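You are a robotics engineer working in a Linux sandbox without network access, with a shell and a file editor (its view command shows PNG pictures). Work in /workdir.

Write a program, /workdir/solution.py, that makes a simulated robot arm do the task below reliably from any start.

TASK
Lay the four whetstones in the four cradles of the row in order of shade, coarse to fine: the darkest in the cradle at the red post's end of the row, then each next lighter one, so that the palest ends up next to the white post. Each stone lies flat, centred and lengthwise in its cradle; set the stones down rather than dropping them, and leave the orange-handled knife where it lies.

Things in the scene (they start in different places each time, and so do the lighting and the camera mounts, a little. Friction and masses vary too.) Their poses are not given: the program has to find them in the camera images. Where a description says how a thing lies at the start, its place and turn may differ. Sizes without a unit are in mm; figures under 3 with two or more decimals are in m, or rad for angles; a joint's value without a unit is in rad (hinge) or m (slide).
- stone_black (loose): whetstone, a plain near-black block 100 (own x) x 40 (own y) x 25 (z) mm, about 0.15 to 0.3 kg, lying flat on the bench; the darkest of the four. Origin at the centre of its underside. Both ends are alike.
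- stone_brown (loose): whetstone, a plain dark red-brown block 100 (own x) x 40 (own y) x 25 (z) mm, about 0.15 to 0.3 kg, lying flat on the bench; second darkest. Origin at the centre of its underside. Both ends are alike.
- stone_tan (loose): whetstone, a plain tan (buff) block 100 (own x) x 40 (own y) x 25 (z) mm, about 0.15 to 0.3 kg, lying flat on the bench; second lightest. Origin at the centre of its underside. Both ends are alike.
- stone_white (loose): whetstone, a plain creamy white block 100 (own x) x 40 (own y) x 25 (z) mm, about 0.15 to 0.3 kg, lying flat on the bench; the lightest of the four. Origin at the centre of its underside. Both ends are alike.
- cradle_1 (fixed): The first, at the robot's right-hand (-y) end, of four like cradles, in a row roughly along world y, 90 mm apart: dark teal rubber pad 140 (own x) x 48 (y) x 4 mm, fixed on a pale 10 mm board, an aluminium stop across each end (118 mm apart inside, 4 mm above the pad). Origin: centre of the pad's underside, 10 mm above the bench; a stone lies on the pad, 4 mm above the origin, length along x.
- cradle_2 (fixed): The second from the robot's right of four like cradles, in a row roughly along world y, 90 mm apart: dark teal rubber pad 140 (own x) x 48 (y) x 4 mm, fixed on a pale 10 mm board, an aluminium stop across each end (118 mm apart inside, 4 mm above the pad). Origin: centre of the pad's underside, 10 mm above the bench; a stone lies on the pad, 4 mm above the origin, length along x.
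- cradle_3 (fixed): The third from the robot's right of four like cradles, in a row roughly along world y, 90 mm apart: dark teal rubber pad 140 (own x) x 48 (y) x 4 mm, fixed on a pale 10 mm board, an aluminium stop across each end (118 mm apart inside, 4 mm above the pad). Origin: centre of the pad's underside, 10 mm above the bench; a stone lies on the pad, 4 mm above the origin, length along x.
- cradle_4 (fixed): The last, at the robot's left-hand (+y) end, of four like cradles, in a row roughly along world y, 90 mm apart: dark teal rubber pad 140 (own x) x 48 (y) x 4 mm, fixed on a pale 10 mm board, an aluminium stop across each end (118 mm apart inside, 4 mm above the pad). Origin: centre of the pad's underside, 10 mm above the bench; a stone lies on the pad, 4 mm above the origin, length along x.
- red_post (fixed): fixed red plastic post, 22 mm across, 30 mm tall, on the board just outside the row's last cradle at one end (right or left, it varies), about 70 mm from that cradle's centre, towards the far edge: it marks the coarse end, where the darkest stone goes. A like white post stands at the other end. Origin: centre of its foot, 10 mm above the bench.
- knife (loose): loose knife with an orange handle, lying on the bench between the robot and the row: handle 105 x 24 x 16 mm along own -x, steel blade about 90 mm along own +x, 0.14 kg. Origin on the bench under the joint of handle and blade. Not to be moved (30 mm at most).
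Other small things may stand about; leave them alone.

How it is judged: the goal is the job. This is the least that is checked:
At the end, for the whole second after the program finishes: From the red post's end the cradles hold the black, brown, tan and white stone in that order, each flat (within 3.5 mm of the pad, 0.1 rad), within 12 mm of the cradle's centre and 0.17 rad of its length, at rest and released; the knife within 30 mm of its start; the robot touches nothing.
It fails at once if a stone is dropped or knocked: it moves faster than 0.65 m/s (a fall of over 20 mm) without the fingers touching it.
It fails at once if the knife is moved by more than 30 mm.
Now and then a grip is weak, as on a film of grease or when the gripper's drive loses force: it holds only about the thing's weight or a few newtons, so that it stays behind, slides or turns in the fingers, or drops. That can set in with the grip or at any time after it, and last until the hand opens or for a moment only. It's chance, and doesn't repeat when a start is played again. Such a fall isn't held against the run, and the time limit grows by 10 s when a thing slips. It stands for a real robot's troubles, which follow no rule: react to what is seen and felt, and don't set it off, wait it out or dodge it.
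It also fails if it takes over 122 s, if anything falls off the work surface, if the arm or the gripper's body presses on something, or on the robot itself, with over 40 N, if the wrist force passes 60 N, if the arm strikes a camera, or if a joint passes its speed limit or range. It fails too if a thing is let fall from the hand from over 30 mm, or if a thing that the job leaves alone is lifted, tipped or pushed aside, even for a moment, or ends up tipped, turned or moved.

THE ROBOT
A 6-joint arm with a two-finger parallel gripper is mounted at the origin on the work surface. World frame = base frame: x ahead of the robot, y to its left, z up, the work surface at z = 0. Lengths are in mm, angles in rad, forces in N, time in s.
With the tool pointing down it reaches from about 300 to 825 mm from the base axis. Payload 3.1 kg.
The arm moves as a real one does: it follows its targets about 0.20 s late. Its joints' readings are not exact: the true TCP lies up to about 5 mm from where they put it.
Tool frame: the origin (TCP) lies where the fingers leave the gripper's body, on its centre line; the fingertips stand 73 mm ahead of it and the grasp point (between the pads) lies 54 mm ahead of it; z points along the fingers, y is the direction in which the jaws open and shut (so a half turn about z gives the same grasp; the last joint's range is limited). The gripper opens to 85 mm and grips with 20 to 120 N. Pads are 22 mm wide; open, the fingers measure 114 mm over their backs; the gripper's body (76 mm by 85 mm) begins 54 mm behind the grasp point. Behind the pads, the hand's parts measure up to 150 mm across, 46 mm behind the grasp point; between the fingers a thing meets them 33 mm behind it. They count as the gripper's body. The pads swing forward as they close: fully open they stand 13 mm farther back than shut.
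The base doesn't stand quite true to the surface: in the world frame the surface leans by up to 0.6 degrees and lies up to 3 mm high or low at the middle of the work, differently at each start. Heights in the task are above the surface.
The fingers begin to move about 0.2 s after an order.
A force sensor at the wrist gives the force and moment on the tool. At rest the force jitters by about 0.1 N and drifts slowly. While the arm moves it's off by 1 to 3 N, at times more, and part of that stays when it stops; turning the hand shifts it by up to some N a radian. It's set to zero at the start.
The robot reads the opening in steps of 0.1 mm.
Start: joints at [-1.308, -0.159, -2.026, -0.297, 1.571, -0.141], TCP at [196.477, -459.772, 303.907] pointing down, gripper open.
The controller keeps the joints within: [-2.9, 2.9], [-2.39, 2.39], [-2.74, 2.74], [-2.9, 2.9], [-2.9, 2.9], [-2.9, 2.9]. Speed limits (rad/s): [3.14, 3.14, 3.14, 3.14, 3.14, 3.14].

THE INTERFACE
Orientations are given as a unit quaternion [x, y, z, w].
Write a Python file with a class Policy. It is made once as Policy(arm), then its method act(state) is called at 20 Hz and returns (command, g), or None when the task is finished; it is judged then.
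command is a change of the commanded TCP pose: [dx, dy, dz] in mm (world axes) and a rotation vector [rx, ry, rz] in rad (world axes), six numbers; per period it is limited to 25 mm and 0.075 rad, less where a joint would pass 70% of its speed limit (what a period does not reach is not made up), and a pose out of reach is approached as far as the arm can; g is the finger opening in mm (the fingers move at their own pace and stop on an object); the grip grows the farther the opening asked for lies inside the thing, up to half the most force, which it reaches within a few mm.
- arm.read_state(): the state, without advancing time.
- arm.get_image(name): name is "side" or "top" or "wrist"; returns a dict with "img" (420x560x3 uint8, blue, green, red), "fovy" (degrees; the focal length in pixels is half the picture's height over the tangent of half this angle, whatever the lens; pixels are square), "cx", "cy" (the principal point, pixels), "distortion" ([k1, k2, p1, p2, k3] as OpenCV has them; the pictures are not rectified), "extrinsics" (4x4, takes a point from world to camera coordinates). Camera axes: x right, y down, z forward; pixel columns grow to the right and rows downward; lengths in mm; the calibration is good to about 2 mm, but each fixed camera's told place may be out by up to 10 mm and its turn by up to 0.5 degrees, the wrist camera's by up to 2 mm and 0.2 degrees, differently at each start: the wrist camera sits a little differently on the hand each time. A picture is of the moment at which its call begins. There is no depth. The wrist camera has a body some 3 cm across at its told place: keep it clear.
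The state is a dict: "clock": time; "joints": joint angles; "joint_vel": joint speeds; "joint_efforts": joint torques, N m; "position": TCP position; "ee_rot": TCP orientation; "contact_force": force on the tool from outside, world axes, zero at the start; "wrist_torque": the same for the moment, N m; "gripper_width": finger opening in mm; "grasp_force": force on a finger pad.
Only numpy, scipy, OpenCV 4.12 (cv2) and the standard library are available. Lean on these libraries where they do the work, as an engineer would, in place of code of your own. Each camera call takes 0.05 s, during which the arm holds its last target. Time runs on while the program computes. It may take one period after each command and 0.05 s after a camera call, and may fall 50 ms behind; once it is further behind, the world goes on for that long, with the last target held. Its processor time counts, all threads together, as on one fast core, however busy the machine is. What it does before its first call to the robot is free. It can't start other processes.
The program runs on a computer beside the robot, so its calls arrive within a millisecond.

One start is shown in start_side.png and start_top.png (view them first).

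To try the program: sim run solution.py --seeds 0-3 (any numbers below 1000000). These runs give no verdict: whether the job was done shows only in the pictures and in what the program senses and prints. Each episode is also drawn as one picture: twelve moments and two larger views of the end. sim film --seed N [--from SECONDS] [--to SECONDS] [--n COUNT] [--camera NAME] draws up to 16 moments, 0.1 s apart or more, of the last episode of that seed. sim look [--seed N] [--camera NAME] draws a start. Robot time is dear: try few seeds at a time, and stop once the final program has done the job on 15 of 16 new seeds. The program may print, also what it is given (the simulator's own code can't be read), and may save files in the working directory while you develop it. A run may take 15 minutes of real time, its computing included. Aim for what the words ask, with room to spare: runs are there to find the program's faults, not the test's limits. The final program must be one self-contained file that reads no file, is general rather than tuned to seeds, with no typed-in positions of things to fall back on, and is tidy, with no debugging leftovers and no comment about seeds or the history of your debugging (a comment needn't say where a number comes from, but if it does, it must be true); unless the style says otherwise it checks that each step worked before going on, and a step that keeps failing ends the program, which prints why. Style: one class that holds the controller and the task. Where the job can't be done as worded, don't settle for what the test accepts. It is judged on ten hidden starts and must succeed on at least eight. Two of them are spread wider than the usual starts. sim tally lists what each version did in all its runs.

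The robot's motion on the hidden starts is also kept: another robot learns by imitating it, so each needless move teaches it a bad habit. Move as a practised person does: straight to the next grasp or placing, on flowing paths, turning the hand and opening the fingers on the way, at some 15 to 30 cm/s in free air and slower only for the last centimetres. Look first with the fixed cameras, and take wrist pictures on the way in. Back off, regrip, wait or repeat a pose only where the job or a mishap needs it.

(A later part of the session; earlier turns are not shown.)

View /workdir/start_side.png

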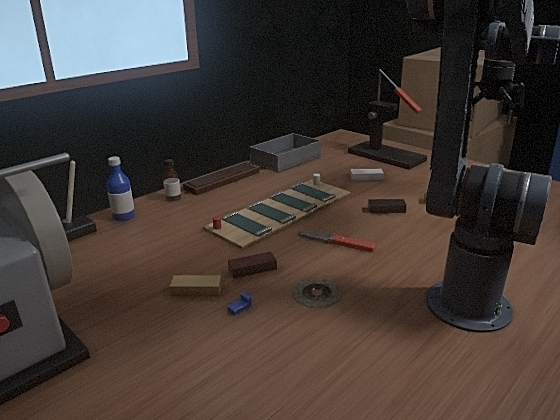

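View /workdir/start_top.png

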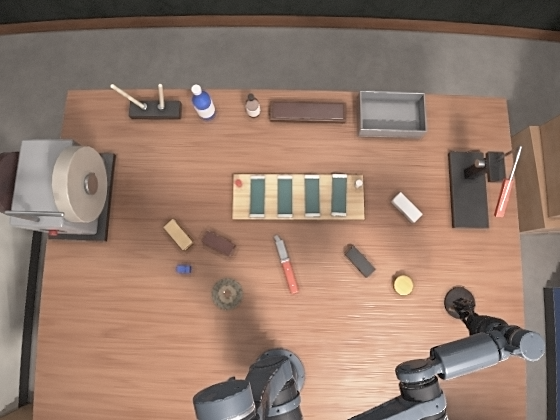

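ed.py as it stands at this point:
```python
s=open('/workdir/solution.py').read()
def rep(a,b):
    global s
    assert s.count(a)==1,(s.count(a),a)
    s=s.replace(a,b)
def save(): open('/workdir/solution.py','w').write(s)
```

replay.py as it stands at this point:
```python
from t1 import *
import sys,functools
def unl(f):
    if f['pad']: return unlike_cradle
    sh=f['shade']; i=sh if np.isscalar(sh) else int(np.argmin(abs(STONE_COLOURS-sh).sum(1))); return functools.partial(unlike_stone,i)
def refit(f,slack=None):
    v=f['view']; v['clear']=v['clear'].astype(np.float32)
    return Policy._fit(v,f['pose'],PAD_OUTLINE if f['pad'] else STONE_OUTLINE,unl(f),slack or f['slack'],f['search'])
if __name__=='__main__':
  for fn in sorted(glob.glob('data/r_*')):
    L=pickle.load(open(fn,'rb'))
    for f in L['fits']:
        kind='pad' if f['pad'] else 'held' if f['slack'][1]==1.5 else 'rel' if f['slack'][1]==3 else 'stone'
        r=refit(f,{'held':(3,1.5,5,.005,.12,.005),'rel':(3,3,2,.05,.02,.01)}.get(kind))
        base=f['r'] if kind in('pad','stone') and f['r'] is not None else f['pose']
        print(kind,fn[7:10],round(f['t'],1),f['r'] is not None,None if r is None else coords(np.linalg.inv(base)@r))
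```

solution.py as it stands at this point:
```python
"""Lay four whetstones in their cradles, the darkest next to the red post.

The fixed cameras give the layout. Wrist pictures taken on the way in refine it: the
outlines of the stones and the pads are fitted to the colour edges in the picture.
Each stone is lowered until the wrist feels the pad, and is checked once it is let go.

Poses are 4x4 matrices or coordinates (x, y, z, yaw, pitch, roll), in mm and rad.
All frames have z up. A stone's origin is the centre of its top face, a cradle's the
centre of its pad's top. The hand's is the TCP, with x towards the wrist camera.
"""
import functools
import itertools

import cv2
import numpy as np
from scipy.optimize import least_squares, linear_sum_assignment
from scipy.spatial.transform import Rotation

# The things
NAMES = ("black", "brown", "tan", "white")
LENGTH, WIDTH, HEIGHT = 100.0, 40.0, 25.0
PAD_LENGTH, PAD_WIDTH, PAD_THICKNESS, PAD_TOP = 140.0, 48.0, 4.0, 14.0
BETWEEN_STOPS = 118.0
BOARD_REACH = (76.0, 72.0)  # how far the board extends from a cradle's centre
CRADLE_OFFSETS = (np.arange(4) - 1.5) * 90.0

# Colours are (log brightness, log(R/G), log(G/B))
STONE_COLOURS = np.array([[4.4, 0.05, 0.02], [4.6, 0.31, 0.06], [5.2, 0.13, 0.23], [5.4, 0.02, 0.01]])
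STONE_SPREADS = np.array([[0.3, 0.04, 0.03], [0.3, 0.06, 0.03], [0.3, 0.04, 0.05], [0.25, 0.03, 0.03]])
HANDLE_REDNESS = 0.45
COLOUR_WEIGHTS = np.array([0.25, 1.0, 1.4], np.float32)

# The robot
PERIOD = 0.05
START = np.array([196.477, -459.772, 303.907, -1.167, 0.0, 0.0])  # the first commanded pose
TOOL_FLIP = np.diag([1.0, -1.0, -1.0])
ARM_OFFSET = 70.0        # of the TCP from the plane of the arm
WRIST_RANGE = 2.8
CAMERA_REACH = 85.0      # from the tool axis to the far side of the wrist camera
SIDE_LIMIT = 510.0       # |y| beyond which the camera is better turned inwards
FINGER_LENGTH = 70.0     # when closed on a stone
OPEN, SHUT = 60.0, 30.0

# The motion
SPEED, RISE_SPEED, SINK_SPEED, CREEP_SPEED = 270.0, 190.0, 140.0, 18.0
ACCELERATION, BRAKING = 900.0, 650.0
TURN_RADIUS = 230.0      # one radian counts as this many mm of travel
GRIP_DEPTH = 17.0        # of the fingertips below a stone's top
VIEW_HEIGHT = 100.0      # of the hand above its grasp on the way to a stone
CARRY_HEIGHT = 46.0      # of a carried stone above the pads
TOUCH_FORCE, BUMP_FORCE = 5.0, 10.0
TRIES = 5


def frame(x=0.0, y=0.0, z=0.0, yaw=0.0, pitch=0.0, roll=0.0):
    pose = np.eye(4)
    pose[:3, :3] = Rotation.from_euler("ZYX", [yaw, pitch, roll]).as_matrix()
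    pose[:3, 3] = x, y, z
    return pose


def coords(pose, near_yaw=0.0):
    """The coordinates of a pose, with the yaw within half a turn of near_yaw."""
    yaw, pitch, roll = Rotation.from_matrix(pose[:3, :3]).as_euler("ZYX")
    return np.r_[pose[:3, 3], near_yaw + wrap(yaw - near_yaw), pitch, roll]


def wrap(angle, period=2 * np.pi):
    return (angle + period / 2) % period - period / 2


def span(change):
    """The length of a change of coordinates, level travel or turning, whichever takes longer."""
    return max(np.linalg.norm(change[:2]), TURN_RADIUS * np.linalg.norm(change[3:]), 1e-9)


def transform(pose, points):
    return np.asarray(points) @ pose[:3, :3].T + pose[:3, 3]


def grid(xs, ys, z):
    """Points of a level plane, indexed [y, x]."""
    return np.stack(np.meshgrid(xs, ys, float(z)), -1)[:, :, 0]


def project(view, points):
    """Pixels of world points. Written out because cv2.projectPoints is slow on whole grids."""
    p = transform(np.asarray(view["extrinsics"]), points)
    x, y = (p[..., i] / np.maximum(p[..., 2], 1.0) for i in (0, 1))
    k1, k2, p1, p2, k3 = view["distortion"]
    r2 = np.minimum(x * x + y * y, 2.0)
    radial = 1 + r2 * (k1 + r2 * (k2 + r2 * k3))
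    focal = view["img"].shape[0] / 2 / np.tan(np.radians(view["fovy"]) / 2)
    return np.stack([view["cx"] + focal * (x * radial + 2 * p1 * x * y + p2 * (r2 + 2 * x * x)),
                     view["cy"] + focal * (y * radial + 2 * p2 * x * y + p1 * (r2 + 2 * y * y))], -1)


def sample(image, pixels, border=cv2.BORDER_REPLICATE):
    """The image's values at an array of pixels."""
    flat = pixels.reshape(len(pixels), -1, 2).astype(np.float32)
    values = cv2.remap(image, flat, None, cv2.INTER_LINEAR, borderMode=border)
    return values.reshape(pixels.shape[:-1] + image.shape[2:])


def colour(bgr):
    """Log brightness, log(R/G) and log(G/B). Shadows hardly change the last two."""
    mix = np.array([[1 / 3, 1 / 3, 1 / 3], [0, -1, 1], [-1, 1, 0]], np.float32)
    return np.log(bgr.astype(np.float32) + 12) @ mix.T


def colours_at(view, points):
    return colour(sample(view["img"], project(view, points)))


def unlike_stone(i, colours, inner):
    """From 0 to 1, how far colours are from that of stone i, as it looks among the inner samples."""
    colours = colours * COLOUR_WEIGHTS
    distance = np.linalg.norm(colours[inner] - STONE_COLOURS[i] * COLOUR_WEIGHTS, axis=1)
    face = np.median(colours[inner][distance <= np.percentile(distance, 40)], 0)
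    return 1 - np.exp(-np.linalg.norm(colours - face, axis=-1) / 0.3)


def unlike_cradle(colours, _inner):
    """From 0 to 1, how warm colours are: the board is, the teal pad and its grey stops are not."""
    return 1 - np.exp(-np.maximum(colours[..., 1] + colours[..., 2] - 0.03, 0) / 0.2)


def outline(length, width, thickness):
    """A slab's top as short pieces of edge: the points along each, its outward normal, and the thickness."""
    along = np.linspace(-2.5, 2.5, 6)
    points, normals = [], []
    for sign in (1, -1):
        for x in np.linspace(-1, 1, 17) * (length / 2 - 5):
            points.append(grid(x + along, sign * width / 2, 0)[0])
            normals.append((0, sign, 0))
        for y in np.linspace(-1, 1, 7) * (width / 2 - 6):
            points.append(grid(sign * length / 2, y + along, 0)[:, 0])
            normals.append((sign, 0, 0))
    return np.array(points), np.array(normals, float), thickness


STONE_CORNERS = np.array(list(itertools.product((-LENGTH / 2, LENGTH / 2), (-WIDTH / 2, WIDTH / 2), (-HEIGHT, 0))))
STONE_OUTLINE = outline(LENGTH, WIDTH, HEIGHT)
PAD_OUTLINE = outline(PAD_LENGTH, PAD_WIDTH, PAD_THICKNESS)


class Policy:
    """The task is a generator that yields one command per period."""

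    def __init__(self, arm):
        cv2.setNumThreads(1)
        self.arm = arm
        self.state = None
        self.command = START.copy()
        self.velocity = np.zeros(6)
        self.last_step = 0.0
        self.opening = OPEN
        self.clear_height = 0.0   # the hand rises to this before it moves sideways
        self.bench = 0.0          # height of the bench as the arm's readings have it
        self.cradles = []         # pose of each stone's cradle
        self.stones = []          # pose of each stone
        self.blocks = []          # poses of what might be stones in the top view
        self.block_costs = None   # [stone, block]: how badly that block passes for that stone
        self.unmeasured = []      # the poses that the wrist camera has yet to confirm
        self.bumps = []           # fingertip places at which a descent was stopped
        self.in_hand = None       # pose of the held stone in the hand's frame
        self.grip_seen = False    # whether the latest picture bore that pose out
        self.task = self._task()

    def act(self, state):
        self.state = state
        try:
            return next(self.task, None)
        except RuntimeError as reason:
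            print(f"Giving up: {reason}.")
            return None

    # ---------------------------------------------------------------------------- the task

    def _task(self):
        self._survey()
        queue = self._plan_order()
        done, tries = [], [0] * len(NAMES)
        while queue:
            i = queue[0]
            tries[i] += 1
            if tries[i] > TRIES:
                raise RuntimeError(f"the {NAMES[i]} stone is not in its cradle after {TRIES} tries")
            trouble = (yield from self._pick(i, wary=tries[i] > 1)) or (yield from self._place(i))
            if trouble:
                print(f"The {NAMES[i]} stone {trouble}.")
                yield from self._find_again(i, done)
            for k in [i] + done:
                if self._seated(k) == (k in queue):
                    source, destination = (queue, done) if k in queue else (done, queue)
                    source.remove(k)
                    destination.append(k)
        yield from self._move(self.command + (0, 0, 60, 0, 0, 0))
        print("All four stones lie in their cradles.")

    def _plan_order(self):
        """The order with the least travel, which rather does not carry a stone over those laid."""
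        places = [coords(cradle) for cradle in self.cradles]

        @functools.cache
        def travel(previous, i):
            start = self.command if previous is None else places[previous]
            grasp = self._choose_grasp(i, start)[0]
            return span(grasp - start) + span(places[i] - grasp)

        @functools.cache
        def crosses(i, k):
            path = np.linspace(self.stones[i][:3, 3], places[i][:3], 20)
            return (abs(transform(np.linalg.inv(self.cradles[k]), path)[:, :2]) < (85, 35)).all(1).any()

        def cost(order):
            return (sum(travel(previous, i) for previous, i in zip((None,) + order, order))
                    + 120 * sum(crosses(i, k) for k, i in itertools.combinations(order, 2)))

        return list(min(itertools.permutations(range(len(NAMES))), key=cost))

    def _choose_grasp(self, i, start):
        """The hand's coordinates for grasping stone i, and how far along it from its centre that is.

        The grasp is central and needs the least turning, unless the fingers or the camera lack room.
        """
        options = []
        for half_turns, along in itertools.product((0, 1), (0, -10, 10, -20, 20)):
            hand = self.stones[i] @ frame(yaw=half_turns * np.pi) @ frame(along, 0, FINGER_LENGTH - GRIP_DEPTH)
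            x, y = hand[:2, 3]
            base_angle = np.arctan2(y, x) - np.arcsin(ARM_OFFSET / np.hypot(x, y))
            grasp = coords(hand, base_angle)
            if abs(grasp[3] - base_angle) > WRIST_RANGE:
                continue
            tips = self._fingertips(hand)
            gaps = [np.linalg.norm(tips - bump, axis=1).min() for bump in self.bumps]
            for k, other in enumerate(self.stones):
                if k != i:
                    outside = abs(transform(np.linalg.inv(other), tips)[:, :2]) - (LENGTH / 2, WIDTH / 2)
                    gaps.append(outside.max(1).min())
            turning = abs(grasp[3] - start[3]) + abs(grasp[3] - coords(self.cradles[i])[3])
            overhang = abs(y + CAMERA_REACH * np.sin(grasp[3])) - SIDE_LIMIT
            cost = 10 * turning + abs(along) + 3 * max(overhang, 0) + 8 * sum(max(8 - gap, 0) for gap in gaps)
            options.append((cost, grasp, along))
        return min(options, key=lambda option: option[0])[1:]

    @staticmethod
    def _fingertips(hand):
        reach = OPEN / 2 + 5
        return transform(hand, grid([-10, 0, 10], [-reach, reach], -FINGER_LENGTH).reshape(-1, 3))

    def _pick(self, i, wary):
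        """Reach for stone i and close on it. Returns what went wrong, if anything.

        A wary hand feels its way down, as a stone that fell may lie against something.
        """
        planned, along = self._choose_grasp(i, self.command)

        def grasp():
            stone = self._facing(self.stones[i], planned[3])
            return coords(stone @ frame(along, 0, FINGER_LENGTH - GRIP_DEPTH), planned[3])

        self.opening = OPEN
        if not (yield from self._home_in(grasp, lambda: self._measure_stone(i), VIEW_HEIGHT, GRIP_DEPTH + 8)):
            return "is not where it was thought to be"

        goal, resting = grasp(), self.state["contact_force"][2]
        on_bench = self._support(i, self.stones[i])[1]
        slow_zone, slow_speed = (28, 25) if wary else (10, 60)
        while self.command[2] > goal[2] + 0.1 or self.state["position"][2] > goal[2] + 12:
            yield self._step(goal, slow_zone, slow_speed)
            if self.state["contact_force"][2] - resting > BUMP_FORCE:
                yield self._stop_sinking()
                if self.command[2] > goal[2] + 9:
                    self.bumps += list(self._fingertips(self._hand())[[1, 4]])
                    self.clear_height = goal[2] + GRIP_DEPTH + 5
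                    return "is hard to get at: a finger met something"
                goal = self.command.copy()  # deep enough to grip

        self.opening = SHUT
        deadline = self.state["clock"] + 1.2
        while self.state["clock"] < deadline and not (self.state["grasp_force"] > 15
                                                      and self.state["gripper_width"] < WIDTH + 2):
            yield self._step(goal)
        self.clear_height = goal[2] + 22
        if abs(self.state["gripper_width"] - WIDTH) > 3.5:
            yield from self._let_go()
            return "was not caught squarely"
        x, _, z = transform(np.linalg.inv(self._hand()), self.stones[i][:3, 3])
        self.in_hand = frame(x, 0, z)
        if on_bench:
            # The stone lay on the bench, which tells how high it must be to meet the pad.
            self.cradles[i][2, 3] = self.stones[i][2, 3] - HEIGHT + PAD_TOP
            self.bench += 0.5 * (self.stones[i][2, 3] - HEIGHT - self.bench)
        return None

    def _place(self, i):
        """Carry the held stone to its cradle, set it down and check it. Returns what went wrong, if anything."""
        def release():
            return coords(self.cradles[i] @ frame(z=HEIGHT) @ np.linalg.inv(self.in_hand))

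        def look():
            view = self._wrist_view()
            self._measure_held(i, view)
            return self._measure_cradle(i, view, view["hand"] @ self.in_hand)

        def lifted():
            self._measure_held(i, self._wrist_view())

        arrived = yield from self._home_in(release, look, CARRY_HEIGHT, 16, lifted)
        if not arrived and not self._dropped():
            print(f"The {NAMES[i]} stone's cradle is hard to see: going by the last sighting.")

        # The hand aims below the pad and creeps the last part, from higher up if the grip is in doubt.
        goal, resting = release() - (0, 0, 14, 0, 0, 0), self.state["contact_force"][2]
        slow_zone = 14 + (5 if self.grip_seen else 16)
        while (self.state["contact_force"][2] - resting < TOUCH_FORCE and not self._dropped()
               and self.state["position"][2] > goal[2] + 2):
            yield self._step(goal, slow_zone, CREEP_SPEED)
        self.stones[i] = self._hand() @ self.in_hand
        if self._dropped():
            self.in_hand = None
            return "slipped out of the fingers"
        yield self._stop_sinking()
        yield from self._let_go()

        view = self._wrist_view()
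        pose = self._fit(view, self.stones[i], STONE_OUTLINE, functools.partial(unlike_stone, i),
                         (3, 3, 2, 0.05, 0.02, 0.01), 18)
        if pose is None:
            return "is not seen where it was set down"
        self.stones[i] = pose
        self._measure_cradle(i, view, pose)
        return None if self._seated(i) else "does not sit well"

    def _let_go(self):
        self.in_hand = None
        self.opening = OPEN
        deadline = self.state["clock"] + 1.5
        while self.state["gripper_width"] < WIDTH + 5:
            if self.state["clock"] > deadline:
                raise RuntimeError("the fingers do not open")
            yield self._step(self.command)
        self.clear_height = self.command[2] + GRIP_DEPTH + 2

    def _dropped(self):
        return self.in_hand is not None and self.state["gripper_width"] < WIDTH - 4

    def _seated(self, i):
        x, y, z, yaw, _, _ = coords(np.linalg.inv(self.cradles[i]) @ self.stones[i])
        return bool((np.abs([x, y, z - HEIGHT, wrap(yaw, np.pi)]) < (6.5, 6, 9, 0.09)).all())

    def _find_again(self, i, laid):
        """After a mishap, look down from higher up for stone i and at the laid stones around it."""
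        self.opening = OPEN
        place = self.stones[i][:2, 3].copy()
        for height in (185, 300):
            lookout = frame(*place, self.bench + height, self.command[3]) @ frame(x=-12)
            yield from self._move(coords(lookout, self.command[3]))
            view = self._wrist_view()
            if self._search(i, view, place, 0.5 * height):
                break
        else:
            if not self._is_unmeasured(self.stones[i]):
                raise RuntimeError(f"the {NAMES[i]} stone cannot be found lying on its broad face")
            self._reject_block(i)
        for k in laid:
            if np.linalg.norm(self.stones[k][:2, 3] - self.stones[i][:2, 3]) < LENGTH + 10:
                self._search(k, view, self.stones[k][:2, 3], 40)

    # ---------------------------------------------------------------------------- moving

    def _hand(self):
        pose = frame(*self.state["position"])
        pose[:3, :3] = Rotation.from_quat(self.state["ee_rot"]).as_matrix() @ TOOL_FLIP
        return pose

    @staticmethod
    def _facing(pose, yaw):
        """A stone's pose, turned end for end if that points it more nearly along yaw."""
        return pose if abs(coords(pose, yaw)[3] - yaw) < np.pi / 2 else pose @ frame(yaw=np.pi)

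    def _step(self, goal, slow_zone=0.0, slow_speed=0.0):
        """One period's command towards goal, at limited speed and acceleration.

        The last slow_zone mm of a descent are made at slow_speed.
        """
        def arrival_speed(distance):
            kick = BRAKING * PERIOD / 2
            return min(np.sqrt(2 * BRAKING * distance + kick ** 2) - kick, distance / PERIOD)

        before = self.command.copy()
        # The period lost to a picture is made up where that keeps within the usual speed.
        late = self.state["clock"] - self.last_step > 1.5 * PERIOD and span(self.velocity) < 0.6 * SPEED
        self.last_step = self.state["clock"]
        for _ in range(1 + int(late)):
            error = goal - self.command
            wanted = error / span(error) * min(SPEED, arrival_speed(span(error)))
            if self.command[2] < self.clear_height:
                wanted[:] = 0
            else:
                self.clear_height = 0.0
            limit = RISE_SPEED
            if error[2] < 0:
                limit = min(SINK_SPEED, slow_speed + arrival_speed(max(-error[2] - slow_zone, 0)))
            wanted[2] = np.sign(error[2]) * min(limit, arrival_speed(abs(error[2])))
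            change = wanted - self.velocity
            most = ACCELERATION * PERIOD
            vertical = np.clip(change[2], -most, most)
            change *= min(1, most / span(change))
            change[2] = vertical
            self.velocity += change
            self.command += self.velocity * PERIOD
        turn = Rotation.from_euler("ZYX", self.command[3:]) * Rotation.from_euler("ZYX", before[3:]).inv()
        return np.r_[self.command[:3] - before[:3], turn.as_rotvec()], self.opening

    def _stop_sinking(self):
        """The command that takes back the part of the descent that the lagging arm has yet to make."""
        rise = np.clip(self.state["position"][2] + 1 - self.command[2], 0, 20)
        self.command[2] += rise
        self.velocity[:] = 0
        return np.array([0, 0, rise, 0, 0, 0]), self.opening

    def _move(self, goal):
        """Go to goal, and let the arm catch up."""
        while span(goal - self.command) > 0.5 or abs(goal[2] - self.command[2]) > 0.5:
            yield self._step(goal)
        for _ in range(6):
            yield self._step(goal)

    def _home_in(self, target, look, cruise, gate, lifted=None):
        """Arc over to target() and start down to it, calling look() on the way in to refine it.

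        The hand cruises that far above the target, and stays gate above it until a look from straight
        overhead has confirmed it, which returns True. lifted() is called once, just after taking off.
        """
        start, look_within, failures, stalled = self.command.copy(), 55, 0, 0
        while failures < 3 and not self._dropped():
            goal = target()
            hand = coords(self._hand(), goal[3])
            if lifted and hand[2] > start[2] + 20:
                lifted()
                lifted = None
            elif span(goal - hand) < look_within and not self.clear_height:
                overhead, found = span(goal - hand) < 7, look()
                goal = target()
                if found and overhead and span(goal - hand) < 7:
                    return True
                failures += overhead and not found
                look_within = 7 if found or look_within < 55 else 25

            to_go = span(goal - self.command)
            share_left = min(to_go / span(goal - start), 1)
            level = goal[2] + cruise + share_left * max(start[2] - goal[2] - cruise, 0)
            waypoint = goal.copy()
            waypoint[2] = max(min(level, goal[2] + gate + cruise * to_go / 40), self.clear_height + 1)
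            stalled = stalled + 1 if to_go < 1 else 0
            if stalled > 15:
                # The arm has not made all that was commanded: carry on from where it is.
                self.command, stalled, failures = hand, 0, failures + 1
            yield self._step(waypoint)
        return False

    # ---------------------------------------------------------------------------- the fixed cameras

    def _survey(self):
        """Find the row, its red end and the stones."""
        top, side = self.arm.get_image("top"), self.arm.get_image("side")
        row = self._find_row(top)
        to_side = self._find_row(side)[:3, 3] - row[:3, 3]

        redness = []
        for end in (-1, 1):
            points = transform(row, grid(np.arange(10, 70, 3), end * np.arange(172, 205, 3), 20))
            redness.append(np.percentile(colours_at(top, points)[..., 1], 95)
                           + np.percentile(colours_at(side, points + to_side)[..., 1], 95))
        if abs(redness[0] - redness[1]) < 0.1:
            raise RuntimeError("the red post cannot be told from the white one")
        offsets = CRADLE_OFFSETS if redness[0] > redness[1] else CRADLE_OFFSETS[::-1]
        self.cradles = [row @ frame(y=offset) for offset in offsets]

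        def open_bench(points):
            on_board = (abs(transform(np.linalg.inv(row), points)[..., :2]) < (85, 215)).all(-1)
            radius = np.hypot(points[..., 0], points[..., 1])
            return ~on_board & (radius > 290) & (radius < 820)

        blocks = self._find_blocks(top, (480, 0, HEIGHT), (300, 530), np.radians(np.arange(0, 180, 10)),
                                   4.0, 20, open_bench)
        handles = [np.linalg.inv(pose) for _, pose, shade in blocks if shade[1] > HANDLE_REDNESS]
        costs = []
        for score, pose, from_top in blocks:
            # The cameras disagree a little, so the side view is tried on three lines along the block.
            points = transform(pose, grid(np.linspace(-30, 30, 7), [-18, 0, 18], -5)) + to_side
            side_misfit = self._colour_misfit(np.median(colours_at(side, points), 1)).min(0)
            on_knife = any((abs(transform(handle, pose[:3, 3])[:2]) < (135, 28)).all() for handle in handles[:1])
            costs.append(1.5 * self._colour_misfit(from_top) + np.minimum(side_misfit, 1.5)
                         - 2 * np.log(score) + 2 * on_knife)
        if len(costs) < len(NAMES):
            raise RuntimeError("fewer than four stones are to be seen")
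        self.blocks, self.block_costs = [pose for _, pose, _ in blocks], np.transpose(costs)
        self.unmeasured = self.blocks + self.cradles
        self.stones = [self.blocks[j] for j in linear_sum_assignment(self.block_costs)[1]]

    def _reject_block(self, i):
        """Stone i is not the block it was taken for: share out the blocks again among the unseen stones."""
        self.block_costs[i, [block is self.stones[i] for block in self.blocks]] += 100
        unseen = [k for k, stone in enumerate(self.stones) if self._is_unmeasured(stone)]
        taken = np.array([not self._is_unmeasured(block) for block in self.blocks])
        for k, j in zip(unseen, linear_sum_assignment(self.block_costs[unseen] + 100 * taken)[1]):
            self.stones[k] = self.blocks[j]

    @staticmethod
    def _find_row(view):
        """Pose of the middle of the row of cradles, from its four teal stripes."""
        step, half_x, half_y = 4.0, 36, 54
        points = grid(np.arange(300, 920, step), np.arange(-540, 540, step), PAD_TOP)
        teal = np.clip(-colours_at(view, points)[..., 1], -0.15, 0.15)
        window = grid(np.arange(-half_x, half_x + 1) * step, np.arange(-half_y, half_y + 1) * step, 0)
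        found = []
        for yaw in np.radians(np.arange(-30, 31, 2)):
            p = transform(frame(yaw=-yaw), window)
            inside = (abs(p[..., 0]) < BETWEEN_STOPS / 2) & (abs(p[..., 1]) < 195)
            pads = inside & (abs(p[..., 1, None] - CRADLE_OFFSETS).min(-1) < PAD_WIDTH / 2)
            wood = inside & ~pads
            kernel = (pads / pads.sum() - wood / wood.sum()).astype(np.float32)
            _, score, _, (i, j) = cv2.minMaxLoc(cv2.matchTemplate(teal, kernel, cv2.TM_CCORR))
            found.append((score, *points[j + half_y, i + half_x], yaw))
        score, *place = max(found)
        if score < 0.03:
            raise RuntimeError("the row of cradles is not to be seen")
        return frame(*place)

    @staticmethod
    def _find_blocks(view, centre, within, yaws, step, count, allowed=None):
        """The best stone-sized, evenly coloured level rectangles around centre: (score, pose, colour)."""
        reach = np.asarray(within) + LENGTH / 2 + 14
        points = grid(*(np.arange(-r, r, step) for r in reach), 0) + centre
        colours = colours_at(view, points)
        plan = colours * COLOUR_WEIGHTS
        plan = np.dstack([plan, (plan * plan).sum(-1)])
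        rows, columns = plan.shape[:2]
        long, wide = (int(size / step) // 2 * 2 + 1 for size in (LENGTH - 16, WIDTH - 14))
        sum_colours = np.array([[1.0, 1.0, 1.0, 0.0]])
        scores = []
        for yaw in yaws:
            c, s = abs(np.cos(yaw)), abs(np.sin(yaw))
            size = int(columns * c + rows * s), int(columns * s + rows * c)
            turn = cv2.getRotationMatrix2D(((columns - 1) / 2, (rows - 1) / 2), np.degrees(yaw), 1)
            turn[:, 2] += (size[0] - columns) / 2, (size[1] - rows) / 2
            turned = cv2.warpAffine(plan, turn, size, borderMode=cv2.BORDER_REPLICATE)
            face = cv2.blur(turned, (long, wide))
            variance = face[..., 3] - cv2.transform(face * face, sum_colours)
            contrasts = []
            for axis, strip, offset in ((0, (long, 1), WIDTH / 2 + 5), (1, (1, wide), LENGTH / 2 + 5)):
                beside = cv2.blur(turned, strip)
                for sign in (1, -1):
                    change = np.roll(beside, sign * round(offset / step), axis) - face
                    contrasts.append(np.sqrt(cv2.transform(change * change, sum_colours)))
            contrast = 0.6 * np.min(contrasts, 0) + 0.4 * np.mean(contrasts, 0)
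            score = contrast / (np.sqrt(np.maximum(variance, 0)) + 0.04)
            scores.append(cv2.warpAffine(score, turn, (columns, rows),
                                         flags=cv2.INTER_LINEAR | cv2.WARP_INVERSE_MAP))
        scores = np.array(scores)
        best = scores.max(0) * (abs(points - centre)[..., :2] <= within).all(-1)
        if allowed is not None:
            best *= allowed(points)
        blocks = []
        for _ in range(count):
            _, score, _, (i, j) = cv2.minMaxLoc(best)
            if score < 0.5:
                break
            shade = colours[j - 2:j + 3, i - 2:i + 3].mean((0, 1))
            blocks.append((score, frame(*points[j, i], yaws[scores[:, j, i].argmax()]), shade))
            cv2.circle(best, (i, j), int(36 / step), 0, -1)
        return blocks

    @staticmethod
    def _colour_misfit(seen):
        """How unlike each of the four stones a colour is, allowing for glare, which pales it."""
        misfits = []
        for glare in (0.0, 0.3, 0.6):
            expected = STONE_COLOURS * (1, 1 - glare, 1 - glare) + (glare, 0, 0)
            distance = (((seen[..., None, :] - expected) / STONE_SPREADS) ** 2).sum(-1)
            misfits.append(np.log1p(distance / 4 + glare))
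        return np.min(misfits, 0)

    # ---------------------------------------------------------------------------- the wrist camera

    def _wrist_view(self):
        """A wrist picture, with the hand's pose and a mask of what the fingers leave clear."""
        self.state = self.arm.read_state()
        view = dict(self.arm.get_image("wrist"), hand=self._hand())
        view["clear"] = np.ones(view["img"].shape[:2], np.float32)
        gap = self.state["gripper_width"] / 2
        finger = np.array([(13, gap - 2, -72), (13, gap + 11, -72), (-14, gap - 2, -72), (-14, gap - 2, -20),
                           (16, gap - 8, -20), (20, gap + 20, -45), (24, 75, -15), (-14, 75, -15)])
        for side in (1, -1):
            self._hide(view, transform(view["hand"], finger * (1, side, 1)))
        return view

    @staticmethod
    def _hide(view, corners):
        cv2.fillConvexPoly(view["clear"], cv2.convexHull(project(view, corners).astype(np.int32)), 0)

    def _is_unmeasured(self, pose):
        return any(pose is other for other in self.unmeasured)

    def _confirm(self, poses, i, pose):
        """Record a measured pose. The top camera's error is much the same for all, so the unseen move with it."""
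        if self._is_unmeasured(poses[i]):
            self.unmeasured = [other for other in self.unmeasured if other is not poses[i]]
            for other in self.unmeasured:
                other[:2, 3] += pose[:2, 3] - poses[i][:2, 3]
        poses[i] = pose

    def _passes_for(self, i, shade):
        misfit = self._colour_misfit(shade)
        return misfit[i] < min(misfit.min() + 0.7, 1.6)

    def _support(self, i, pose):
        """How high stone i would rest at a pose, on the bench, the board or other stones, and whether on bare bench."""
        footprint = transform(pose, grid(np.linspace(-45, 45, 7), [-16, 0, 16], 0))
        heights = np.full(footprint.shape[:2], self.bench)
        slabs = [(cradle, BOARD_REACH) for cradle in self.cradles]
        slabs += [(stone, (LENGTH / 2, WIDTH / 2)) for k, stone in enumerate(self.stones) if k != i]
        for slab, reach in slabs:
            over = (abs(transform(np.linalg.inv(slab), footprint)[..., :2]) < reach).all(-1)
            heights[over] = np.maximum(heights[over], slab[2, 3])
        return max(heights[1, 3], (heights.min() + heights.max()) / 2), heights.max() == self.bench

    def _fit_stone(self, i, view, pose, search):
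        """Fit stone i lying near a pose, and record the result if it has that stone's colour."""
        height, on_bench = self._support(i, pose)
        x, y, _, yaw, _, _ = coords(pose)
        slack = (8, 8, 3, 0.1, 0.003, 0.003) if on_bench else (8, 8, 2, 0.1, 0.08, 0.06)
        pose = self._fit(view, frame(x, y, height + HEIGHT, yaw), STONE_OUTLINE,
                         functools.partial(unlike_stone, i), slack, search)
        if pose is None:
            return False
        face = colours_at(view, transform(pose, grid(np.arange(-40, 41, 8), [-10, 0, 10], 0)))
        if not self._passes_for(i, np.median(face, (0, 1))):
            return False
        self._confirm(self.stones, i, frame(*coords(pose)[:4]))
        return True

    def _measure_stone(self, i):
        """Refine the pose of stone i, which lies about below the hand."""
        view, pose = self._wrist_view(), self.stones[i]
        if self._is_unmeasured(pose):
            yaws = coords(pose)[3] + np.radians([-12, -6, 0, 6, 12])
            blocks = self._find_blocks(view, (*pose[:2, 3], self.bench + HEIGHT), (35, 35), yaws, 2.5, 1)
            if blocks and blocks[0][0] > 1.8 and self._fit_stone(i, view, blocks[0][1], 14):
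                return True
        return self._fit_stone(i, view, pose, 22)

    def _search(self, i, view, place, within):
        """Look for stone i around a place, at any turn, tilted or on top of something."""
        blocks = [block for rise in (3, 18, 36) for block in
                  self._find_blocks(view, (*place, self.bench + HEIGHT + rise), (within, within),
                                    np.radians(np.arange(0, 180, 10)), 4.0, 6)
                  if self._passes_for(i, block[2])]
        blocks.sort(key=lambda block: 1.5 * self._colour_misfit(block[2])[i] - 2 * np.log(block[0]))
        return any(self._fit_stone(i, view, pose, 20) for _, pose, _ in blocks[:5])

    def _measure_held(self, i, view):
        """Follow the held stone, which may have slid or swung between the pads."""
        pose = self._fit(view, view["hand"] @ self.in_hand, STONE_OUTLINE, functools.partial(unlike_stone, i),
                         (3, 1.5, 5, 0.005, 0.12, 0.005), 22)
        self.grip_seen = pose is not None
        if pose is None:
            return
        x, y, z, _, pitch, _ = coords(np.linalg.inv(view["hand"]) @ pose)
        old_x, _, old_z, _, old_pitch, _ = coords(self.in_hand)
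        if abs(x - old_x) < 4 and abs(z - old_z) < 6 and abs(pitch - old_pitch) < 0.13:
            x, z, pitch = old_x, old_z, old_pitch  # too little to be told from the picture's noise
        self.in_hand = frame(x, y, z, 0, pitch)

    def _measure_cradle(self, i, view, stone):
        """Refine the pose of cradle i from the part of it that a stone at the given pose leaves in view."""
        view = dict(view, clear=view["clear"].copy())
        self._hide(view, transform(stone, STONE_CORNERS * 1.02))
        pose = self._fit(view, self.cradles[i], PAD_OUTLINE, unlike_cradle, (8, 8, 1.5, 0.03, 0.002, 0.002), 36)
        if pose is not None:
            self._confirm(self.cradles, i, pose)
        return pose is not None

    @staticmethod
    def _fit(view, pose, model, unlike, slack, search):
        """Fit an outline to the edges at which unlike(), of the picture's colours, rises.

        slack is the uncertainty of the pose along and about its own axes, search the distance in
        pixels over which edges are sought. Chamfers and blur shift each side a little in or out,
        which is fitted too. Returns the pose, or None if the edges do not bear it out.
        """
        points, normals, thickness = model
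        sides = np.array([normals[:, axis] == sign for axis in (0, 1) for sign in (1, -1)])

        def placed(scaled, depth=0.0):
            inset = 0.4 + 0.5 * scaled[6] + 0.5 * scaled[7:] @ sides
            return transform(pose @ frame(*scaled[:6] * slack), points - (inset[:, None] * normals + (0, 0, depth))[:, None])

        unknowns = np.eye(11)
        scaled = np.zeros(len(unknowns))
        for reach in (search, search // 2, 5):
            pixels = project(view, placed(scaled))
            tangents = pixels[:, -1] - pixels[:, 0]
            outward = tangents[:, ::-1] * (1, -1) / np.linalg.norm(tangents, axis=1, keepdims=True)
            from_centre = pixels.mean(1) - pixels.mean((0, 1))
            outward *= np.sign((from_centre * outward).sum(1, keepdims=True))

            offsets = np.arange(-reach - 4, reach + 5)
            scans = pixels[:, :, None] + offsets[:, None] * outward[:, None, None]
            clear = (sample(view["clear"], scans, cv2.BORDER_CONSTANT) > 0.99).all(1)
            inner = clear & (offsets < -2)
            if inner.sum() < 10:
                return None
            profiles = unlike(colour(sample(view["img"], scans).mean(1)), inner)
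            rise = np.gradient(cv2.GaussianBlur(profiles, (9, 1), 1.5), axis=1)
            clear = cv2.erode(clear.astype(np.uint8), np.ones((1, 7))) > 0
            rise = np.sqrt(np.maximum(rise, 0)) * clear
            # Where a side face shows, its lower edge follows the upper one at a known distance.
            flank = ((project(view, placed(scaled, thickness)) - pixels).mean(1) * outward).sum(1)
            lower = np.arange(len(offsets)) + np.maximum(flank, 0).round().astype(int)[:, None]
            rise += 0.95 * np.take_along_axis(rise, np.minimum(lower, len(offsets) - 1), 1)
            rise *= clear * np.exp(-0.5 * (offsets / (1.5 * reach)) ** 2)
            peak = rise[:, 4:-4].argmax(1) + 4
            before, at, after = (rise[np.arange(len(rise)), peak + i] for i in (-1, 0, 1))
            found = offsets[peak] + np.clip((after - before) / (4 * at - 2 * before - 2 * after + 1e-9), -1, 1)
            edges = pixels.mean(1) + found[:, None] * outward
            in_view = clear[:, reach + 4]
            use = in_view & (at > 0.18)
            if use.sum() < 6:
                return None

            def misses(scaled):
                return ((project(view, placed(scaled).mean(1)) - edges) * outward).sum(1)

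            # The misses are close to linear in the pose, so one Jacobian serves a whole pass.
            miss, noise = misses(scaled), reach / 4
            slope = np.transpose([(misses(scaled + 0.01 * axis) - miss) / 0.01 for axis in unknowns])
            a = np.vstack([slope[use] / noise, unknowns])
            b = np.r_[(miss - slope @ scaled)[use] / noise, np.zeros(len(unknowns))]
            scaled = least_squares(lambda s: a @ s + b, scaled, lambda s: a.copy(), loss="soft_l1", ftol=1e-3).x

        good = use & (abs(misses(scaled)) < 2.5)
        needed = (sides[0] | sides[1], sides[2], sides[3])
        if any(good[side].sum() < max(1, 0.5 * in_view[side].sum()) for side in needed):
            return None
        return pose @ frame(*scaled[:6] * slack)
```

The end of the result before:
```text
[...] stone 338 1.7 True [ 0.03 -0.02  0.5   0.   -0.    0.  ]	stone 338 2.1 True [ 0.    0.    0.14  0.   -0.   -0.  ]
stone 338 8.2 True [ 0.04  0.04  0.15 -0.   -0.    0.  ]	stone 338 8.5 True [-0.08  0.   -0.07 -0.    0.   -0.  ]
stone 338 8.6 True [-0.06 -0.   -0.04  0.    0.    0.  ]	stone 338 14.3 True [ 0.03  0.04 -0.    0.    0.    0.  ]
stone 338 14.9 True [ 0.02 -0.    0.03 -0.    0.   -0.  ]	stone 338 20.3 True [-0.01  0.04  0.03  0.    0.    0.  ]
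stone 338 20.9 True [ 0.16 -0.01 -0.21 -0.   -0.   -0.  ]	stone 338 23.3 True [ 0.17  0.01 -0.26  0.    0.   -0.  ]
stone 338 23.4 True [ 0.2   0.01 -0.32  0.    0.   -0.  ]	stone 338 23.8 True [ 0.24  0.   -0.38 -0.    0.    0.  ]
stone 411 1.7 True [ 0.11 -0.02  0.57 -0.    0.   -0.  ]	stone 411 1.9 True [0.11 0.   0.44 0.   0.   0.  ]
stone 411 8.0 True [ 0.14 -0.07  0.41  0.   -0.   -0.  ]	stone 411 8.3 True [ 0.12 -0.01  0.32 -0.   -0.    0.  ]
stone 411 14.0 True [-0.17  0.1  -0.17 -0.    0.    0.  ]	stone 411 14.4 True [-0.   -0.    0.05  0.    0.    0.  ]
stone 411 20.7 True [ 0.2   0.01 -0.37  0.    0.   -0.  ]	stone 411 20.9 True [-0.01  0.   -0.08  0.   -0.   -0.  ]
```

```bash
cd /workdir; python3 - <<'E'
from ed import *
rep('''            rise = np.gradient(cv2.GaussianBlur(profiles, (9, 1), 1.5), axis=1)
''','''            change = np.gradient(cv2.GaussianBlur(profiles, (9, 1), 1.5), axis=1)
''')
rep('''            rise = np.sqrt(np.maximum(rise, 0)) * clear
''','''            change = neighbours @ (change * clear) / (neighbours @ clear + 1e-9)
            strength = np.sqrt(np.maximum(abs(change) - FLOOR, 0))
''')
rep('''            rise += 0.95 * np.take_along_axis(rise, np.minimum(lower, len(offsets) - 1), 1)
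            rise *= clear * np''','''            rise = strength + W2 * np.take_along_axis(strength, np.minimum(lower, len(offsets) - 1), 1)
            rise *= clear * (change > 0) * np''')
rep('''        def placed(''','''        apart = np.linalg.norm(points.mean(1) - points.mean(1)[:, None], axis=-1)
        neighbours = (sides.T @ sides) * np.exp(-0.5 * (apart / SIG) ** 2)

        def placed(''')
rep("at > 0.18","at > THR")
rep("TRIES = 5\n","TRIES = 5\nFLOOR,W2,SIG,THR=0.002,0.8,8,0.14\n")
save()
E
cat > sweep.py <<'E'
from replay import *
import solution as S
F=[]
for fn in sorted(glob.glob('data/r_*')):
    L=pickle.load(open(fn,'rb'))
    for f in L['fits']:
        f['kind']='pad' if f['pad'] else 'held' if f['slack'][1]==1.5 else 'rel' if f['slack'][1]==3 else 'stone'; f['id']=f"{fn[7:10]}@{f['t']:.1f}"
        if f['kind']=='stone' and f['slack'][4]>.005: continue
        F.append(f)
for S.FLOOR,S.W2,S.SIG,S.THR in [(0,.7,3,.17),(.002,.7,8,.14),(.002,.85,8,.14),(.004,.85,8,.1),(.002,.95,8,.14),(.002,.85,5,.14),(.002,.85,12,.14)]:
    print(S.FLOOR,S.W2,S.SIG,S.THR); fail=[];off=[]
    for f in F:
        r=refit(f,{'held':(3,1.5,5,.005,.12,.005),'rel':(3,3,2,.05,.02,.01)}.get(f['kind']))
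        if r is None: fail.append(f['kind']+f['id']); continue
        q=coords(np.linalg.inv(f['r'] if f['kind']=='stone' else f['pose'])@r)
        if f['kind']!='pad' and (abs(q[0])>2.2 or abs(q[2])>2.8 or abs(q[4])>.08): off.append(f"{f['kind']}{f['id']}{q[[0,2,4]]}")
    print('  fail',*fail); print('  off',*off)
E
python3 sweep.py
```

```text
0 0.7 3 0.17
  fail held233@9.3 pad233@9.3 pad233@15.9 pad233@21.1 rel320@11.0 pad326@12.7 pad326@18.2 held326@37.0 pad338@27.6 pad411@10.9 held411@15.7 pad411@24.4
  off held320@5.0[-2.57  0.64 -0.01] held320@22.0[-3.37  0.93  0.01] held326@22.9[  0.18 -19.52   0.1 ] held326@31.4[  0.61 -14.61  -0.1 ] rel326@38.1[ 4.08 -1.82 -0.02] held338@22.2[ -0.54 -14.34   0.02]
0.002 0.7 8 0.14
  fail held233@9.3 pad233@9.3 pad233@15.9 pad233@21.1 pad326@12.7 pad326@18.2 held326@37.0 pad338@27.6 pad411@10.9 held411@15.7 pad411@24.4
  off held320@5.0[-2.58  0.61 -0.01] held320@22.0[-3.53  1.09  0.01] rel320@23.4[-4.77 -0.29 -0.  ] held326@22.9[  0.27 -19.2    0.12] held326@31.4[  0.53 -14.37  -0.09] rel326@38.1[ 4.05 -1.9  -0.02] rel338@7.0[ 1.74 -0.34 -0.08] held338@22.2[ -0.49 -14.17   0.01]
0.002 0.85 8 0.14
  fail held233@9.3 pad233@9.3 rel233@10.7 pad233@15.9 pad233@21.1 pad326@12.7 pad326@18.2 held326@37.0 pad338@27.6 pad411@10.9 held411@15.7 pad411@24.4
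  off held320@5.0[-2.58  0.61 -0.01] held320@22.0[-3.55  1.    0.01] held320@22.1[-3.83  1.1   0.03] rel320@23.4[-4.93 -0.28 -0.  ] held326@22.9[  0.27 -19.19   0.12] held326@31.4[  0.53 -14.37  -0.09] rel326@38.1[ 4.07 -1.92 -0.02] rel338@7.0[ 1.74 -0.34 -0.08] held338@16.1[ 0.18 -3.43 -0.02] held338@22.2[ -0.52 -14.08   0.01]
0.004 0.85 8 0.1
  fail held233@9.3 pad233@9.3 pad233@15.9 pad233@21.1 pad326@12.7 pad326@18.2 held326@37.0 pad338@27.6 pad411@10.9 pad411@24.4
  off held320@5.0[-2.58  0.61 -0.01] held320@22.0[-3.56  0.98  0.01] held320@22.1[-3.76  1.39  0.03] rel320@23.4[-4.79 -0.29 -0.  ] held326@22.9[  0.27 -19.21   0.12] held326@31.4[  0.53 -14.38  -0.09] rel326@38.1[ 4.1  -1.91 -0.02] held338@22.2[ -0.55 -14.14   0.01]
0.002 0.95 8 0.14
  fail held233@9.3 pad233@9.3 pad233@15.9 pad233@21.1 pad326@12.7 pad326@18.2 held326@37.0 pad338@27.6 pad411@10.9 held411@15.7 pad411@24.4
  off held320@5.0[-2.58  0.61 -0.01] held320@22.0[-3.56  1.02  0.01] held320@22.1[-3.75  1.38  0.03] rel320@23.4[-4.93 -0.28 -0.  ] held326@22.9[  0.27 -19.22   0.12] held326@31.4[  0.53 -14.37  -0.09] rel326@38.1[ 4.03 -1.93 -0.02] rel338@7.0[ 1.74 -0.34 -0.08] held338@16.1[ 0.16 -3.4  -0.02] held338@22.2[ -0.53 -14.03   0.01]
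0.002 0.85 5 0.14
  fail held233@9.3 pad233@9.3 rel233@10.7 pad233@15.9 pad233@21.1 pad326@12.7 pad326@18.2 held326@37.0 pad338@27.6 pad411@10.9 held411@15.7 pad411@24.4
  off held320@5.0[-2.58  0.62 -0.01] held320@22.0[-3.58  1.03  0.01] held320@22.1[-3.79  1.28  0.03] rel320@23.4[-4.85 -0.28 -0.  ] held326@22.9[  0.26 -19.46   0.1 ] held326@31.4[  0.57 -14.52  -0.1 ] rel326@38.1[ 4.04 -1.88 -0.02] held338@22.2[ -0.55 -14.35   0.02]
0.002 0.85 12 0.14
  fail held233@9.3 pad233@9.3 pad233@15.9 pad233@21.1 pad326@12.7 pad326@18.2 held326@37.0 pad338@27.6 pad411@10.9 rel411@12.6 held411@15.7 pad411@24.4
  off held320@5.0[-2.59  0.62 -0.01] held320@22.0[-3.55  0.88  0.  ] held320@22.1[-3.83  1.07  0.02] rel320@23.4[-4.86 -0.29 -0.  ] held326@22.9[  0.26 -19.19   0.12] held326@31.4[  0.12 -13.13  -0.04] rel326@38.1[ 4.17 -2.06 -0.03] rel338@7.0[ 1.81 -0.36 -0.08] held338@22.2[ -0.51 -14.09   0.  ]
```

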